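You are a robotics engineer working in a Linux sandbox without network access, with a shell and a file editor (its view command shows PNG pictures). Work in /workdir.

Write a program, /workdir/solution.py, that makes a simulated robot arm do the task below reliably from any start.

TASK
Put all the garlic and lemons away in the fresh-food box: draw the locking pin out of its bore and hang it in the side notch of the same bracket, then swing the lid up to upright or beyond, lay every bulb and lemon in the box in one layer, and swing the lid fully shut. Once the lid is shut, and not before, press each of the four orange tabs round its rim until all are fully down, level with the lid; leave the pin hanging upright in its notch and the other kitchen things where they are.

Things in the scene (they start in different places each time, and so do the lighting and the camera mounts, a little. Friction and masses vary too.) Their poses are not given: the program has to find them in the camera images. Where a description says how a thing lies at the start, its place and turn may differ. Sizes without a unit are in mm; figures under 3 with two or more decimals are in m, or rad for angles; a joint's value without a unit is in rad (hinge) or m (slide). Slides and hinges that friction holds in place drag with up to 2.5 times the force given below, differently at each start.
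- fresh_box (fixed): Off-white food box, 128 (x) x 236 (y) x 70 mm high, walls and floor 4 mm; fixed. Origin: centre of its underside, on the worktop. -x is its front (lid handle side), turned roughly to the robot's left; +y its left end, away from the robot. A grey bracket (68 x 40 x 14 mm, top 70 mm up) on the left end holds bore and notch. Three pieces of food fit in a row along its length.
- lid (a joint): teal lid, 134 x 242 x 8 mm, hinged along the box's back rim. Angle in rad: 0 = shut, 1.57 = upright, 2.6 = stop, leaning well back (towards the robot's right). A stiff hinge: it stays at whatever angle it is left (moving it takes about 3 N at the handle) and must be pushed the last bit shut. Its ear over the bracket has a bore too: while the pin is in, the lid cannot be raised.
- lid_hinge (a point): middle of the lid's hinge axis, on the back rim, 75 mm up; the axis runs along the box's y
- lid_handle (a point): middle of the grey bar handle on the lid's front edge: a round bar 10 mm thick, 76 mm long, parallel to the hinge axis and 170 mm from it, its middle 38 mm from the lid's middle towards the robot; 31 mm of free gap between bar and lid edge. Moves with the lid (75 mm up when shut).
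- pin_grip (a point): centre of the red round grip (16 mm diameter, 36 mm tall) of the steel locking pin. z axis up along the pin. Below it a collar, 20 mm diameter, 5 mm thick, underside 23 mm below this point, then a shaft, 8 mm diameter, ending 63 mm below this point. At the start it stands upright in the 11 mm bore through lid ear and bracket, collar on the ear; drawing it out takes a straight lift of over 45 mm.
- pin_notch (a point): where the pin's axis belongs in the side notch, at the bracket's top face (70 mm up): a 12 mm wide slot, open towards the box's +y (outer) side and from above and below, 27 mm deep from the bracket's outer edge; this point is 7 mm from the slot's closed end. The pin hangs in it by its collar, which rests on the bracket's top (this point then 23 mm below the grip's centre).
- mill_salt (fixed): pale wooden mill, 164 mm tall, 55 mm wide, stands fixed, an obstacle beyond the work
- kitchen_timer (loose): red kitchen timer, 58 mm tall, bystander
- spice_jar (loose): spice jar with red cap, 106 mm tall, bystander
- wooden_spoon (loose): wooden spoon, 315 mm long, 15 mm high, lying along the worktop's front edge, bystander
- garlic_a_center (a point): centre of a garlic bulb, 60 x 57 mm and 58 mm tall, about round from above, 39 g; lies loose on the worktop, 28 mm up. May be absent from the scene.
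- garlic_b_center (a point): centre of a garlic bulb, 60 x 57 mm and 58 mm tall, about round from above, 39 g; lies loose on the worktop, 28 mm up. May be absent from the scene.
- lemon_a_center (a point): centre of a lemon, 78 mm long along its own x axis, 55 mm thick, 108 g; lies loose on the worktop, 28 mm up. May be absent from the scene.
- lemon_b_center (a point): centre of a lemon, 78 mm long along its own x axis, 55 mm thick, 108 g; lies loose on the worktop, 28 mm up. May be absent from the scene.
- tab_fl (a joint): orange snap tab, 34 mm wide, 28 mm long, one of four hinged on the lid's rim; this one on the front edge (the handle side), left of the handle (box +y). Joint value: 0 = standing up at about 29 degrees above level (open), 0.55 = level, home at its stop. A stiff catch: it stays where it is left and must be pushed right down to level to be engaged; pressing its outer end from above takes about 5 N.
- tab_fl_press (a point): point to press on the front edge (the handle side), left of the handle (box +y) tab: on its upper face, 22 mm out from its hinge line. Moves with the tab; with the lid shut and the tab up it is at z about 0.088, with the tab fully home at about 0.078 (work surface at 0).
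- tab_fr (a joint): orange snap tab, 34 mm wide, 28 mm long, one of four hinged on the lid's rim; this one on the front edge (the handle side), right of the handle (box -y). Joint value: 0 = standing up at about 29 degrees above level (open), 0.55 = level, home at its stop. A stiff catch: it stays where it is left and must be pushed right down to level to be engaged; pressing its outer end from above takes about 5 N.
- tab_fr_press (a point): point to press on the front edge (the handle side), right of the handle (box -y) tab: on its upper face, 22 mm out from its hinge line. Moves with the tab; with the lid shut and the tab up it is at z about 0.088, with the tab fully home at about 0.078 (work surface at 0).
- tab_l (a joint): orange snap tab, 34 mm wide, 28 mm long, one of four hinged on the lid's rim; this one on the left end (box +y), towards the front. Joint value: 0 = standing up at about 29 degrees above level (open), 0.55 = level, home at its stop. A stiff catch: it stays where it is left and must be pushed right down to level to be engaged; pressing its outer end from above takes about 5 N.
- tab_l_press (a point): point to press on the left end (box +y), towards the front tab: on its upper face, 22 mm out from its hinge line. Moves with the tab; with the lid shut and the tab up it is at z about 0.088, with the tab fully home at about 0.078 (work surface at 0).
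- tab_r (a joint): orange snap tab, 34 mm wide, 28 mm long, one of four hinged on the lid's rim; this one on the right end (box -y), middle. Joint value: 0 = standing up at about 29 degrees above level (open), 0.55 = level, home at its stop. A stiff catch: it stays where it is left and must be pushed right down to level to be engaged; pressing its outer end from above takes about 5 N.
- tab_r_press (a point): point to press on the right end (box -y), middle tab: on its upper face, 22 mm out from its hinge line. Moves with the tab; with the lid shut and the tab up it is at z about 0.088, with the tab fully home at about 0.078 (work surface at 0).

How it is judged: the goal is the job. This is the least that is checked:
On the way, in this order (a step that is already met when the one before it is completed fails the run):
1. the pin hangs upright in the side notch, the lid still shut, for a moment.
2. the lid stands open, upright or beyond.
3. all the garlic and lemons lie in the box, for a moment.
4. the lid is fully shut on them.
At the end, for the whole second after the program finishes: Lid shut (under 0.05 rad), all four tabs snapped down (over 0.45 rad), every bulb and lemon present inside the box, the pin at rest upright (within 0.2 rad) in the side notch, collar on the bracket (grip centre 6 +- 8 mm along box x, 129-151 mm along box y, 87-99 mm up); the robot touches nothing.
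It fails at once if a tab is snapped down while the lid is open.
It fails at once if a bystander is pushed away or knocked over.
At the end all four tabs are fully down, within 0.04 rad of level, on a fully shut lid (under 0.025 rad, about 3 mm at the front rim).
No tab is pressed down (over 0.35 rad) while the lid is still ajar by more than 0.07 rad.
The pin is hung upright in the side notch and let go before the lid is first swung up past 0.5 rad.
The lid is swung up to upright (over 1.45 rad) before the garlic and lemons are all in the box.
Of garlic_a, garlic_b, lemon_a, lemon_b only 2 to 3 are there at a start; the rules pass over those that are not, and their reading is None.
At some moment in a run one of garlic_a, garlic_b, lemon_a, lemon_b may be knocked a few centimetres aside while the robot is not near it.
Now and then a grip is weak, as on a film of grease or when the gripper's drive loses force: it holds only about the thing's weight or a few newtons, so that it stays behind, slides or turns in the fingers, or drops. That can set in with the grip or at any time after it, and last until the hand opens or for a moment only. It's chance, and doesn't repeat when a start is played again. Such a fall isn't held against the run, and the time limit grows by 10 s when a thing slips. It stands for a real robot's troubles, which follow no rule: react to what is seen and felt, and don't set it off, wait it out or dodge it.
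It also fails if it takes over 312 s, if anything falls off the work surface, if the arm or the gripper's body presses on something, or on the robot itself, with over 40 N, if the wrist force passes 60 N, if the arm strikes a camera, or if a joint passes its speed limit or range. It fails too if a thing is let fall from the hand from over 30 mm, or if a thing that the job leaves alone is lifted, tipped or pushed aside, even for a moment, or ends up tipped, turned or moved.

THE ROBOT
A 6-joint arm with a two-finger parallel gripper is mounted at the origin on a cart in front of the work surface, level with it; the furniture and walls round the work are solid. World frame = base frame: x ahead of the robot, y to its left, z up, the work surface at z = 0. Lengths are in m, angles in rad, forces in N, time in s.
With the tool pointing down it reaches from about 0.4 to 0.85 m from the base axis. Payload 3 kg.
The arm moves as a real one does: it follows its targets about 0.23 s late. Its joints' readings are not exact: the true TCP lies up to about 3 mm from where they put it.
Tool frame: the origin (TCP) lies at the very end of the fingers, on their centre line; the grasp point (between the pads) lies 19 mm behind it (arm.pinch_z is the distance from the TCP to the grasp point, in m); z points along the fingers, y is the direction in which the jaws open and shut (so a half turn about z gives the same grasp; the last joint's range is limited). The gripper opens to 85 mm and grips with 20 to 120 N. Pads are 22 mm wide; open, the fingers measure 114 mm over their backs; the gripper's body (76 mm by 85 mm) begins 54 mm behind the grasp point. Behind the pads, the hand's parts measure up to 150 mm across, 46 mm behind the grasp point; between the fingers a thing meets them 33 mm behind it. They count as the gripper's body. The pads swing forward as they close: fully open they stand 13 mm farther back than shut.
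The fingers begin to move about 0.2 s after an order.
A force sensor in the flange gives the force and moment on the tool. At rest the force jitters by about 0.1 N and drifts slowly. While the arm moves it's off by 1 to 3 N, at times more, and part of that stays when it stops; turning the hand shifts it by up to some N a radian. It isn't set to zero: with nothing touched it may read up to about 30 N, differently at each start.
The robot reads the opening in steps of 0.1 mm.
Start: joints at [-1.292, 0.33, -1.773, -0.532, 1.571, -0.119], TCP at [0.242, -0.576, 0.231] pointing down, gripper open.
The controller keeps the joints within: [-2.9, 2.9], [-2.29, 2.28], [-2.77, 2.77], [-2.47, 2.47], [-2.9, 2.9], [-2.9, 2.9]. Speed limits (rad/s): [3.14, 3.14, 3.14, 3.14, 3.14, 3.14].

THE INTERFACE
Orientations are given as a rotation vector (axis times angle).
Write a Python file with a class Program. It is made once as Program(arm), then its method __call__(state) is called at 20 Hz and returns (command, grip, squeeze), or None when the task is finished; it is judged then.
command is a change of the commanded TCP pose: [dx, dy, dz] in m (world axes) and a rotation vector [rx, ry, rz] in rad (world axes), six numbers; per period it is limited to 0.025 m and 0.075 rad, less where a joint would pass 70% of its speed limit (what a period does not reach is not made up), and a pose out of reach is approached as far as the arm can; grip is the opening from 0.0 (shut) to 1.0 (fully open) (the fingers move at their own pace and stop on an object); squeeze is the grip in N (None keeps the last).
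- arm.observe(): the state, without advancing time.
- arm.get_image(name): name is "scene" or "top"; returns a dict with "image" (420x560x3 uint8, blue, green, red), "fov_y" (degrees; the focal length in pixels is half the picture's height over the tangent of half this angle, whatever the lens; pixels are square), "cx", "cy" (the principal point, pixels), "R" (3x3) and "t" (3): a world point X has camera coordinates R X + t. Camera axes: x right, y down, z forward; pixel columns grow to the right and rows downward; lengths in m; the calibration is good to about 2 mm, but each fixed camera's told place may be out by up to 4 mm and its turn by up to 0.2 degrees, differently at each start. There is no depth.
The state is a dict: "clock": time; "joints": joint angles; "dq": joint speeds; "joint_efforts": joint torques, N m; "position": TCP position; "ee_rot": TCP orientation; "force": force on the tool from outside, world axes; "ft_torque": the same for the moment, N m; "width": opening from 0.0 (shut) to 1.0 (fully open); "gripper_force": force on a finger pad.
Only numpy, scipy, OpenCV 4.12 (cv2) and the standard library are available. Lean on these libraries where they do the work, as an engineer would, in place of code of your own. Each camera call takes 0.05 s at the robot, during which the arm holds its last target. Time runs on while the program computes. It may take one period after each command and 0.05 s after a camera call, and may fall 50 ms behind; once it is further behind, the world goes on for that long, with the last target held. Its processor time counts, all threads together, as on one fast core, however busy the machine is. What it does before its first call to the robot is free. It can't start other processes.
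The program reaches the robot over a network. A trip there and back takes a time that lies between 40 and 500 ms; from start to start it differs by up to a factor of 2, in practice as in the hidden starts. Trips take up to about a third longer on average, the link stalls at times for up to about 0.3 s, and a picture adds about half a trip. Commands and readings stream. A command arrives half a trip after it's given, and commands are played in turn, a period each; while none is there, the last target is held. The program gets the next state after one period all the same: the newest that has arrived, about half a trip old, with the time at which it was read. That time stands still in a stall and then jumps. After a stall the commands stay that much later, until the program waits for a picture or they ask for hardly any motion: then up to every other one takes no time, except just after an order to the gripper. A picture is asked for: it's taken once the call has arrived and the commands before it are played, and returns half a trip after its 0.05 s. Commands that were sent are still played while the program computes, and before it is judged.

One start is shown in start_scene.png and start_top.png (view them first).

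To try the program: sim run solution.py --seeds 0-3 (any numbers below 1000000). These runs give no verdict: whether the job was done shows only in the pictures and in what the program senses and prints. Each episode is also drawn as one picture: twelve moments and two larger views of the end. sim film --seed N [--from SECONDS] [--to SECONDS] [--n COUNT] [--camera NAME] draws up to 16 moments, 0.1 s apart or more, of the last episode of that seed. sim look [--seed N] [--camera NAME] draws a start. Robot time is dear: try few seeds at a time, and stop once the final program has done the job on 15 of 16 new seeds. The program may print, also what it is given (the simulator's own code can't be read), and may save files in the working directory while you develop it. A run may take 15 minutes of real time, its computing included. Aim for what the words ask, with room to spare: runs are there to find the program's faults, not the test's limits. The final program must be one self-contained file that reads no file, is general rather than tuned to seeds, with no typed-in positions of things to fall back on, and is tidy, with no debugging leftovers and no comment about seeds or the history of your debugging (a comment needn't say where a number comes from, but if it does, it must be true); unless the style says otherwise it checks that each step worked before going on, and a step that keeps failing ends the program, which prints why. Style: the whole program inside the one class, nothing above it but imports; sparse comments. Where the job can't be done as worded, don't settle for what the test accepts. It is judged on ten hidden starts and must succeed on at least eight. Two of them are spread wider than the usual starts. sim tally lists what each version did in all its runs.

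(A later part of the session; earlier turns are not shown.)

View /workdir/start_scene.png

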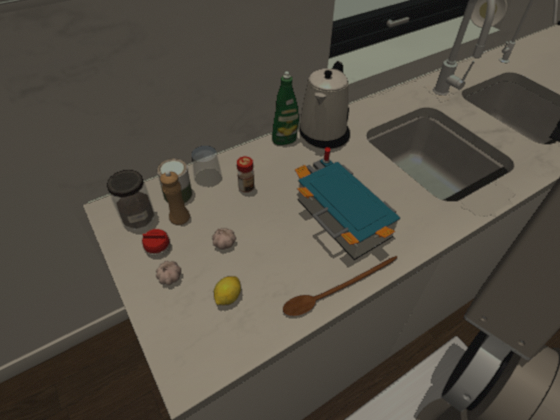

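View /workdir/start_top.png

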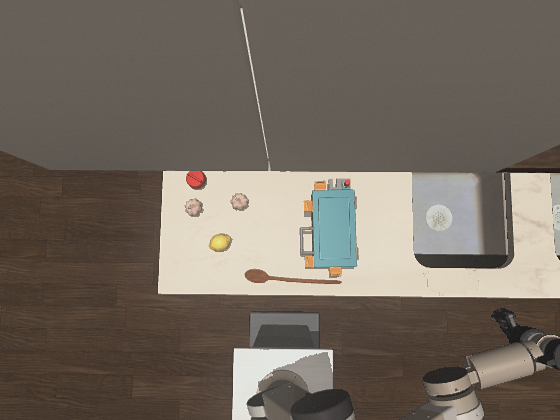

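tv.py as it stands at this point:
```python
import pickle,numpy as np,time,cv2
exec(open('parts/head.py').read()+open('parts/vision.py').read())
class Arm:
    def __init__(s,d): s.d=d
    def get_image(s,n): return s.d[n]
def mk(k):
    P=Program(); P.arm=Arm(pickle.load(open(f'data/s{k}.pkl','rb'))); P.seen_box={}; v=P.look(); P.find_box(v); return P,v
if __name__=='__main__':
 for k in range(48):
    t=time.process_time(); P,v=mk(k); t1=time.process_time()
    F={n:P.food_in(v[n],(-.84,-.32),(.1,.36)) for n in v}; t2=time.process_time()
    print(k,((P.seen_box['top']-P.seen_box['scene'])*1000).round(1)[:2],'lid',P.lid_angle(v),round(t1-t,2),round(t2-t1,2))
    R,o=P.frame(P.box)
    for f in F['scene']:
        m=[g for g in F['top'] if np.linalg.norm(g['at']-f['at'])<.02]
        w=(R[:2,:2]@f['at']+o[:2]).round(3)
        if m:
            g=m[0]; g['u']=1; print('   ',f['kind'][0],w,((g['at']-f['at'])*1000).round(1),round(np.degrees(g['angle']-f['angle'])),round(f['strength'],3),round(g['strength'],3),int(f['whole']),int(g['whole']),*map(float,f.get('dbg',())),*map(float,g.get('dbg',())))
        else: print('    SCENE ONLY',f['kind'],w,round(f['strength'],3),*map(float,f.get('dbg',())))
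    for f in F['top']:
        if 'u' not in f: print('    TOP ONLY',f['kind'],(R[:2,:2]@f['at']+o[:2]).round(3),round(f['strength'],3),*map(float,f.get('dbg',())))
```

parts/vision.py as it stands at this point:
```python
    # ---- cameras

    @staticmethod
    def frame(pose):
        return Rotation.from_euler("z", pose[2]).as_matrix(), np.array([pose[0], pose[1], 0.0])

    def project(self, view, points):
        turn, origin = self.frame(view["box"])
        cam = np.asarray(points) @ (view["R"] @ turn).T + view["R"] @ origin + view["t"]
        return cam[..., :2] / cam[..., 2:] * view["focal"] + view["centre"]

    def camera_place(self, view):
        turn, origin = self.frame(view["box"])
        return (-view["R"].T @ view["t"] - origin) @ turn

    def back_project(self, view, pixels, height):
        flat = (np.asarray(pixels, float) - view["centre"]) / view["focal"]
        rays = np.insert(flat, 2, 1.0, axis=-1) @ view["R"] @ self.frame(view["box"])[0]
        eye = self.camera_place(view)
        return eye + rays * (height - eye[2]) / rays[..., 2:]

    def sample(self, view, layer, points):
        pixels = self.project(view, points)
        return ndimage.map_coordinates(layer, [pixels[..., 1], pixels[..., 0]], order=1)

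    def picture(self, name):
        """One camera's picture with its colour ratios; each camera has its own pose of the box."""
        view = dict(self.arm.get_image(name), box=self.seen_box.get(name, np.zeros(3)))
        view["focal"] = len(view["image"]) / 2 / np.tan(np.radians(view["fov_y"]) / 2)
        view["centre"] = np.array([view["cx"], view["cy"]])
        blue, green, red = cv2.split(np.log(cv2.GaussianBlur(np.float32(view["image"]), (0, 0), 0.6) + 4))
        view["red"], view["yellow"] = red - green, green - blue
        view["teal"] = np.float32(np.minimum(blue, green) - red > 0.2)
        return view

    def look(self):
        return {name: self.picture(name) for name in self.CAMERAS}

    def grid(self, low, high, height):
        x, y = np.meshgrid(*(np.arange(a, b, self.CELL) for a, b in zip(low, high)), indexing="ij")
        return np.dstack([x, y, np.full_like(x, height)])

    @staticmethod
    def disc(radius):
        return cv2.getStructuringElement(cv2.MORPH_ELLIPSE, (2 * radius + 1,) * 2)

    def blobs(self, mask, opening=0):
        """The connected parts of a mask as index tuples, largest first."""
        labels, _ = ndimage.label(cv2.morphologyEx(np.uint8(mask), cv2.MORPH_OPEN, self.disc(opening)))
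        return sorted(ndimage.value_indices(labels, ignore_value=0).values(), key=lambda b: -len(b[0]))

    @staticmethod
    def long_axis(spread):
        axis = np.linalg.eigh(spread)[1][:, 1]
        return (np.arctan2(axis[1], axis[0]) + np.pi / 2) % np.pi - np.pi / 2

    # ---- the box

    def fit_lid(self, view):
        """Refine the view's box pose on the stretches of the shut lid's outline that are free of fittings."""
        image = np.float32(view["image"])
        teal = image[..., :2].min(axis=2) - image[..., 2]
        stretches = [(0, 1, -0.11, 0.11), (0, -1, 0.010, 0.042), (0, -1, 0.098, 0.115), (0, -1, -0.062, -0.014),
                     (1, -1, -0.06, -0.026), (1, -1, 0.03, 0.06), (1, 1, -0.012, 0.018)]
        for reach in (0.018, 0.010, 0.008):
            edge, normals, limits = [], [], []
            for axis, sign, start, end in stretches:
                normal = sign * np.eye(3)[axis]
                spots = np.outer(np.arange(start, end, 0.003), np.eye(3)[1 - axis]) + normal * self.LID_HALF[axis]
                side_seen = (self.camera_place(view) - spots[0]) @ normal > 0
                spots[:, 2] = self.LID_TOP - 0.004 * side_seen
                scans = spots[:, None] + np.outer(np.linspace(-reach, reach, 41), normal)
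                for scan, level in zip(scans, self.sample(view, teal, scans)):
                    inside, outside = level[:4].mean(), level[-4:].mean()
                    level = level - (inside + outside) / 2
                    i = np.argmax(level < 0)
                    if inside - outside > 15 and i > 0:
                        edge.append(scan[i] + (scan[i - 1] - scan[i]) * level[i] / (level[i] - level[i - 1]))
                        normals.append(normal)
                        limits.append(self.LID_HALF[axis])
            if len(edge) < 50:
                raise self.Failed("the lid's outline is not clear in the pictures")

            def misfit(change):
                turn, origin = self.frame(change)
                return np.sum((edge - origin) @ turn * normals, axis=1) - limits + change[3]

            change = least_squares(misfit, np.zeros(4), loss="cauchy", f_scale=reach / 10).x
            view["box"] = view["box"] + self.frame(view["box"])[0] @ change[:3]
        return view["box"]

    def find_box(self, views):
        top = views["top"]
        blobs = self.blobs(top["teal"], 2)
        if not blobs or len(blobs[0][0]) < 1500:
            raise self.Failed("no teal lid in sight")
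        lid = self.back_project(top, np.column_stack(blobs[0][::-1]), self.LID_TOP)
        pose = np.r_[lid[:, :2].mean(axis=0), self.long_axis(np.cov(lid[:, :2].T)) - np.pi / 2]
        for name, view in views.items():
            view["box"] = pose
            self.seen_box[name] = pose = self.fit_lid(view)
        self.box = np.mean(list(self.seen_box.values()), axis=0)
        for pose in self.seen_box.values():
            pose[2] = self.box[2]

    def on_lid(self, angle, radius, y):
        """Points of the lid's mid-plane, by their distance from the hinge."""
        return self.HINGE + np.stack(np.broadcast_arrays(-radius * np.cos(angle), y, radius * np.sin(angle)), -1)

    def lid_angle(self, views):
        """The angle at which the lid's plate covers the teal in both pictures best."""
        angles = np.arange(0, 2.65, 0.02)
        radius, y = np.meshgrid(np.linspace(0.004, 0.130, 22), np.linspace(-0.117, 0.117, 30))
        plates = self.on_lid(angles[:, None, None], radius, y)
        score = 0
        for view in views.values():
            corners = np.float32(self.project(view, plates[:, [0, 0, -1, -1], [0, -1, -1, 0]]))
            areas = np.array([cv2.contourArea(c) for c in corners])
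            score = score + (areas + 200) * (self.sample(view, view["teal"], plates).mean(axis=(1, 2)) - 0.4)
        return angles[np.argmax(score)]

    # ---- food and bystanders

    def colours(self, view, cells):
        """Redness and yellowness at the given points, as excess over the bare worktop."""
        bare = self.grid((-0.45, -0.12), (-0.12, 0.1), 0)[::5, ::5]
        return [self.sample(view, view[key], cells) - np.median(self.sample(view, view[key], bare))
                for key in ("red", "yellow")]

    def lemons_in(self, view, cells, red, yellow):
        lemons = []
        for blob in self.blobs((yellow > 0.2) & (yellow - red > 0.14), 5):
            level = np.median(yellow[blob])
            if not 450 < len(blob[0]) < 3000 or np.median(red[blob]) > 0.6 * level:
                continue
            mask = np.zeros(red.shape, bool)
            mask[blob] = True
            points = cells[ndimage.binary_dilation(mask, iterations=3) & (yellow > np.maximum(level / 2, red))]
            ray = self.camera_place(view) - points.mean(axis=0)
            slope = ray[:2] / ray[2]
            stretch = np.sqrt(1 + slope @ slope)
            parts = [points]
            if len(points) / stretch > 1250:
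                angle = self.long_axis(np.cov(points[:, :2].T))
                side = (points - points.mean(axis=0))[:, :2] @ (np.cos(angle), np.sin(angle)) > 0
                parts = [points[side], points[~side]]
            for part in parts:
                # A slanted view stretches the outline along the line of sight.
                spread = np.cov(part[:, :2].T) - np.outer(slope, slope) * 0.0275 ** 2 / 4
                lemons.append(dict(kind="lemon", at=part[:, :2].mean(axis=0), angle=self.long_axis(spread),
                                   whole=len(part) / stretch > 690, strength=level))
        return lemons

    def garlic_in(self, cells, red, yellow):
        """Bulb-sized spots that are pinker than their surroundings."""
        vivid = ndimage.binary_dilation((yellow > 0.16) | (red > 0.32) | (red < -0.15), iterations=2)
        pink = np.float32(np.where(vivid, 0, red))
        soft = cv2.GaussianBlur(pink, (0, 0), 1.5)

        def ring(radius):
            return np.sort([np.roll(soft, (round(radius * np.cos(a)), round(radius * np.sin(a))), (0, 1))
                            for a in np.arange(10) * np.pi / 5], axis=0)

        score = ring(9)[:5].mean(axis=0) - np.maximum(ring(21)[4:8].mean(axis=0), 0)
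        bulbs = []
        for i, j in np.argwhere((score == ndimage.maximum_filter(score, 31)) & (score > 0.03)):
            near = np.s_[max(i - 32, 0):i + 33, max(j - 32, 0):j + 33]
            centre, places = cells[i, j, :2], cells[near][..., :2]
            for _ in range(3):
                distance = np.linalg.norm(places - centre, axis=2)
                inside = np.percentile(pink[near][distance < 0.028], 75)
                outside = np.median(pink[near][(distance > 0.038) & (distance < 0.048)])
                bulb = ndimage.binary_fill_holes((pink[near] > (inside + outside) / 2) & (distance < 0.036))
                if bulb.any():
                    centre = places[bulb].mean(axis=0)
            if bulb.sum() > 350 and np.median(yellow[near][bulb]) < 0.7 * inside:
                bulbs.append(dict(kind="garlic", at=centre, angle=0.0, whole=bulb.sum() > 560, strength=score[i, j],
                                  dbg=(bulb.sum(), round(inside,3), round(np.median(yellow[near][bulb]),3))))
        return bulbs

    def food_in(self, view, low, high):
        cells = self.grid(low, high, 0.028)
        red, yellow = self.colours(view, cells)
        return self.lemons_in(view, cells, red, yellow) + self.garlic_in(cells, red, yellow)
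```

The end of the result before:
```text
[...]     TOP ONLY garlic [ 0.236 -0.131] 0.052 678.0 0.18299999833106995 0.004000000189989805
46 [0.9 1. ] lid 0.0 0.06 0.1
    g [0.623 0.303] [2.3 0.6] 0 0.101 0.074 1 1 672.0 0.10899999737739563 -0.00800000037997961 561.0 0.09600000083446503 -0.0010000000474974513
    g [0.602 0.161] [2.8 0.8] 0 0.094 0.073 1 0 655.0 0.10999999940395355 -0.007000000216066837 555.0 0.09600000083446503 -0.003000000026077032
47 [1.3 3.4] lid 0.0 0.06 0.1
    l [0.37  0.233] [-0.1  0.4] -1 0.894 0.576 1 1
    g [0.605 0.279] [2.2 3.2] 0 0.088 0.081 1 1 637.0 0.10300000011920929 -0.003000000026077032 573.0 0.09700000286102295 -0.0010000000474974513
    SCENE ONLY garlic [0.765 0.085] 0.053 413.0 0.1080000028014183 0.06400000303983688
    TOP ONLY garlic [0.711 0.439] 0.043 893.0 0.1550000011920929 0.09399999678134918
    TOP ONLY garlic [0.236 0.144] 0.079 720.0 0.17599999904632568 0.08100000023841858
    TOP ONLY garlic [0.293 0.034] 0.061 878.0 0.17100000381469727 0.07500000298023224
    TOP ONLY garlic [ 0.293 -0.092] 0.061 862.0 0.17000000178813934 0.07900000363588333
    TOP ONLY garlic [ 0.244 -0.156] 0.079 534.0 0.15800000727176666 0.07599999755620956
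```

```bash
cd /workdir; python3 - <<'E'
s=open('parts/vision.py').read()
s=s.replace("""strength=score[i, j],
                                  dbg=(bulb.sum(), round(inside,3), round(np.median(yellow[near][bulb]),3))))""","strength=score[i, j]))")
s=s.replace("bulb.sum() > 560","500 < bulb.sum() < 780").replace("len(part) / stretch > 690","len(part) / stretch > 620")
s=s.replace("np.median(yellow[near][bulb]) < 0.7 * inside","np.median(yellow[near][bulb]) < 0.35 * inside")
s=s.replace('''        view["teal"] =''','''        view["light"] = green
        view["teal"] =''')
s=s.replace('''    def colours(self, view, cells):
        """Redness and yellowness at the given points, as excess over the bare worktop."""''','''    def colours(self, view, cells, keys=("red", "yellow")):
        """Colour ratios at the given points, as excess over the bare worktop."""''').replace('''
                for key in ("red", "yellow")]''',''' for key in keys]''')
s+='''
    @staticmethod
    def gap(a, b):
        return np.linalg.norm(np.asarray(a)[..., :2] - np.asarray(b)[..., :2], axis=-1)

    def food_outside(self, views):
        """Food on the worktop: seen by both cameras, or from the side alone where the wall cabinet hides it."""
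        above, aside = (self.food_in(views[name], (-0.84, -0.32), (0.14, 0.36)) for name in self.CAMERAS)
        food = []
        for item in aside:
            at = np.r_[item["at"], 0.028]
            shade, beyond = self.colours(views["top"], [at, at + (0, 0.03, 0)], ["light"])[0]
            reach = self.to_world(at)
            if (np.all(np.abs(at[:2]) < self.LID_HALF) or item["strength"] < 0.045 or shade < -1.1 or reach[0] > 0.77
                    or any(self.gap(at, spot) < radius + 0.015 for spot, radius, _ in self.tall_things)):
                continue
            twins = [t for t in above if t["kind"] == item["kind"] and self.gap(t["at"], at) < 0.016]
            if twins and twins[0]["whole"]:
                food.append(dict(twins[0], at=(twins[0]["at"] + item["at"]) / 2 if item["whole"] else twins[0]["at"],
                                 aside=item["at"]))
            elif twins or (item["whole"] and (item["kind"] == "lemon" or (beyond < -0.4 and reach[0] > 0.66))):
                food.append(dict(item, aside=item["at"]))
        return food

    def find_bystanders(self, views):
        """Upright cylinders (centre, radius, height) for the mill, timer and jar, and short ones along the spoon."""
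        side = views["scene"]
        rows, columns = np.indices(side["red"].shape)
        cells = self.grid((-0.8, -0.1), (-0.05, 0.42), 0)[::2, ::2]
        red, yellow = (side[key] - np.median(self.sample(side, side[key], cells)) for key in ("red", "yellow"))
        wood = np.float32((red > 0.09) & (red < 0.45) & (yellow > 0.07) & (yellow < 0.4))
        cover = sum(self.sample(side, wood, cells + (dx, 0, z)) for dx in (-0.012, 0.012)
                    for z in np.linspace(0, 0.15, 12))
        cover = cover - 4 * self.sample(side, wood, cells - (0, 0, 0.045))
        self.tall_things = [(cells[cover >= cover.max() - 0.5].mean(axis=0), 0.031, 0.166)]
        reds = [np.column_stack(b[::-1]) for b in self.blobs((red > 0.5) & (yellow < 0.3), 2)]
        reds = [r.mean(axis=0) for r in reds if self.back_project(side, r.mean(axis=0), 0.1)[0] < -0.03]
        for pixel, (middle, radius, height) in zip(reds, [(0.032, 0.035, 0.06), (0.096, 0.026, 0.108)]):
            self.tall_things.append((self.back_project(side, pixel, middle), radius, height))

        cells = self.grid((-0.8, -0.36), (0.2, 0.2), 0.008)
        spoon = np.ones(cells.shape[:2], bool)
        for view in views.values():
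            red, yellow = self.colours(view, cells)
            spoon &= (red > 0.15) & (yellow > 0.08) & (yellow < 2 * red)
        spoon &= self.colours(views["top"], cells, ["light"])[0] > -1.1
        self.spoon = [(cell, 0.006, 0.016) for cell in cells[::3, ::3][spoon[::3, ::3]]]

    def to_world(self, point):
        turn, origin = self.frame(self.box)
        return turn @ point + origin + (0, 0, self.height_error)
'''
s=s.replace("        rows, columns = np.indices(side[\"red\"].shape)\n","")
open('parts/vision.py','w').write(s)
E
cat > tv.py <<'E'
import pickle,numpy as np,time,cv2,sys
exec(open('parts/head.py').read()+open('parts/vision.py').read())
class Arm:
    def __init__(s,d): s.d=d
    def get_image(s,n): return s.d[n]
def mk(k):
    P=Program(); P.arm=Arm(pickle.load(open(f'data/s{k}.pkl','rb'))); P.seen_box={}; P.height_error=0; v=P.look(); P.find_box(v); return P,v
if __name__=='__main__':
 o=[]
 for k in range(48):
    P,v=mk(k); P.find_bystanders(v); F=P.food_outside(v)
    im=cv2.convertScaleAbs(v['scene']['image'],alpha=1.4); pr=lambda X:tuple(np.int32(np.round(P.project(v['scene'],X))))
    for f in F: cv2.circle(im,pr([*f['at'],.028]),16,(255,0,0) if f['kind']=='lemon' else (255,0,255),2)
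    for c,r,h in P.tall_things: cv2.line(im,pr([*c[:2],0]),pr([*c[:2],h]),(0,255,0),2)
    for c,r,h in P.spoon: cv2.circle(im,pr(c),1,(255,255,0))
    o.append(cv2.resize(im[120:370,70:440],None,fx=.85,fy=.85))
 cv2.imwrite('z.png',np.vstack([np.hstack(o[i:i+6]) for i in range(0,48,6)]))
E
python3 tv.py
```

View /workdir/z.png

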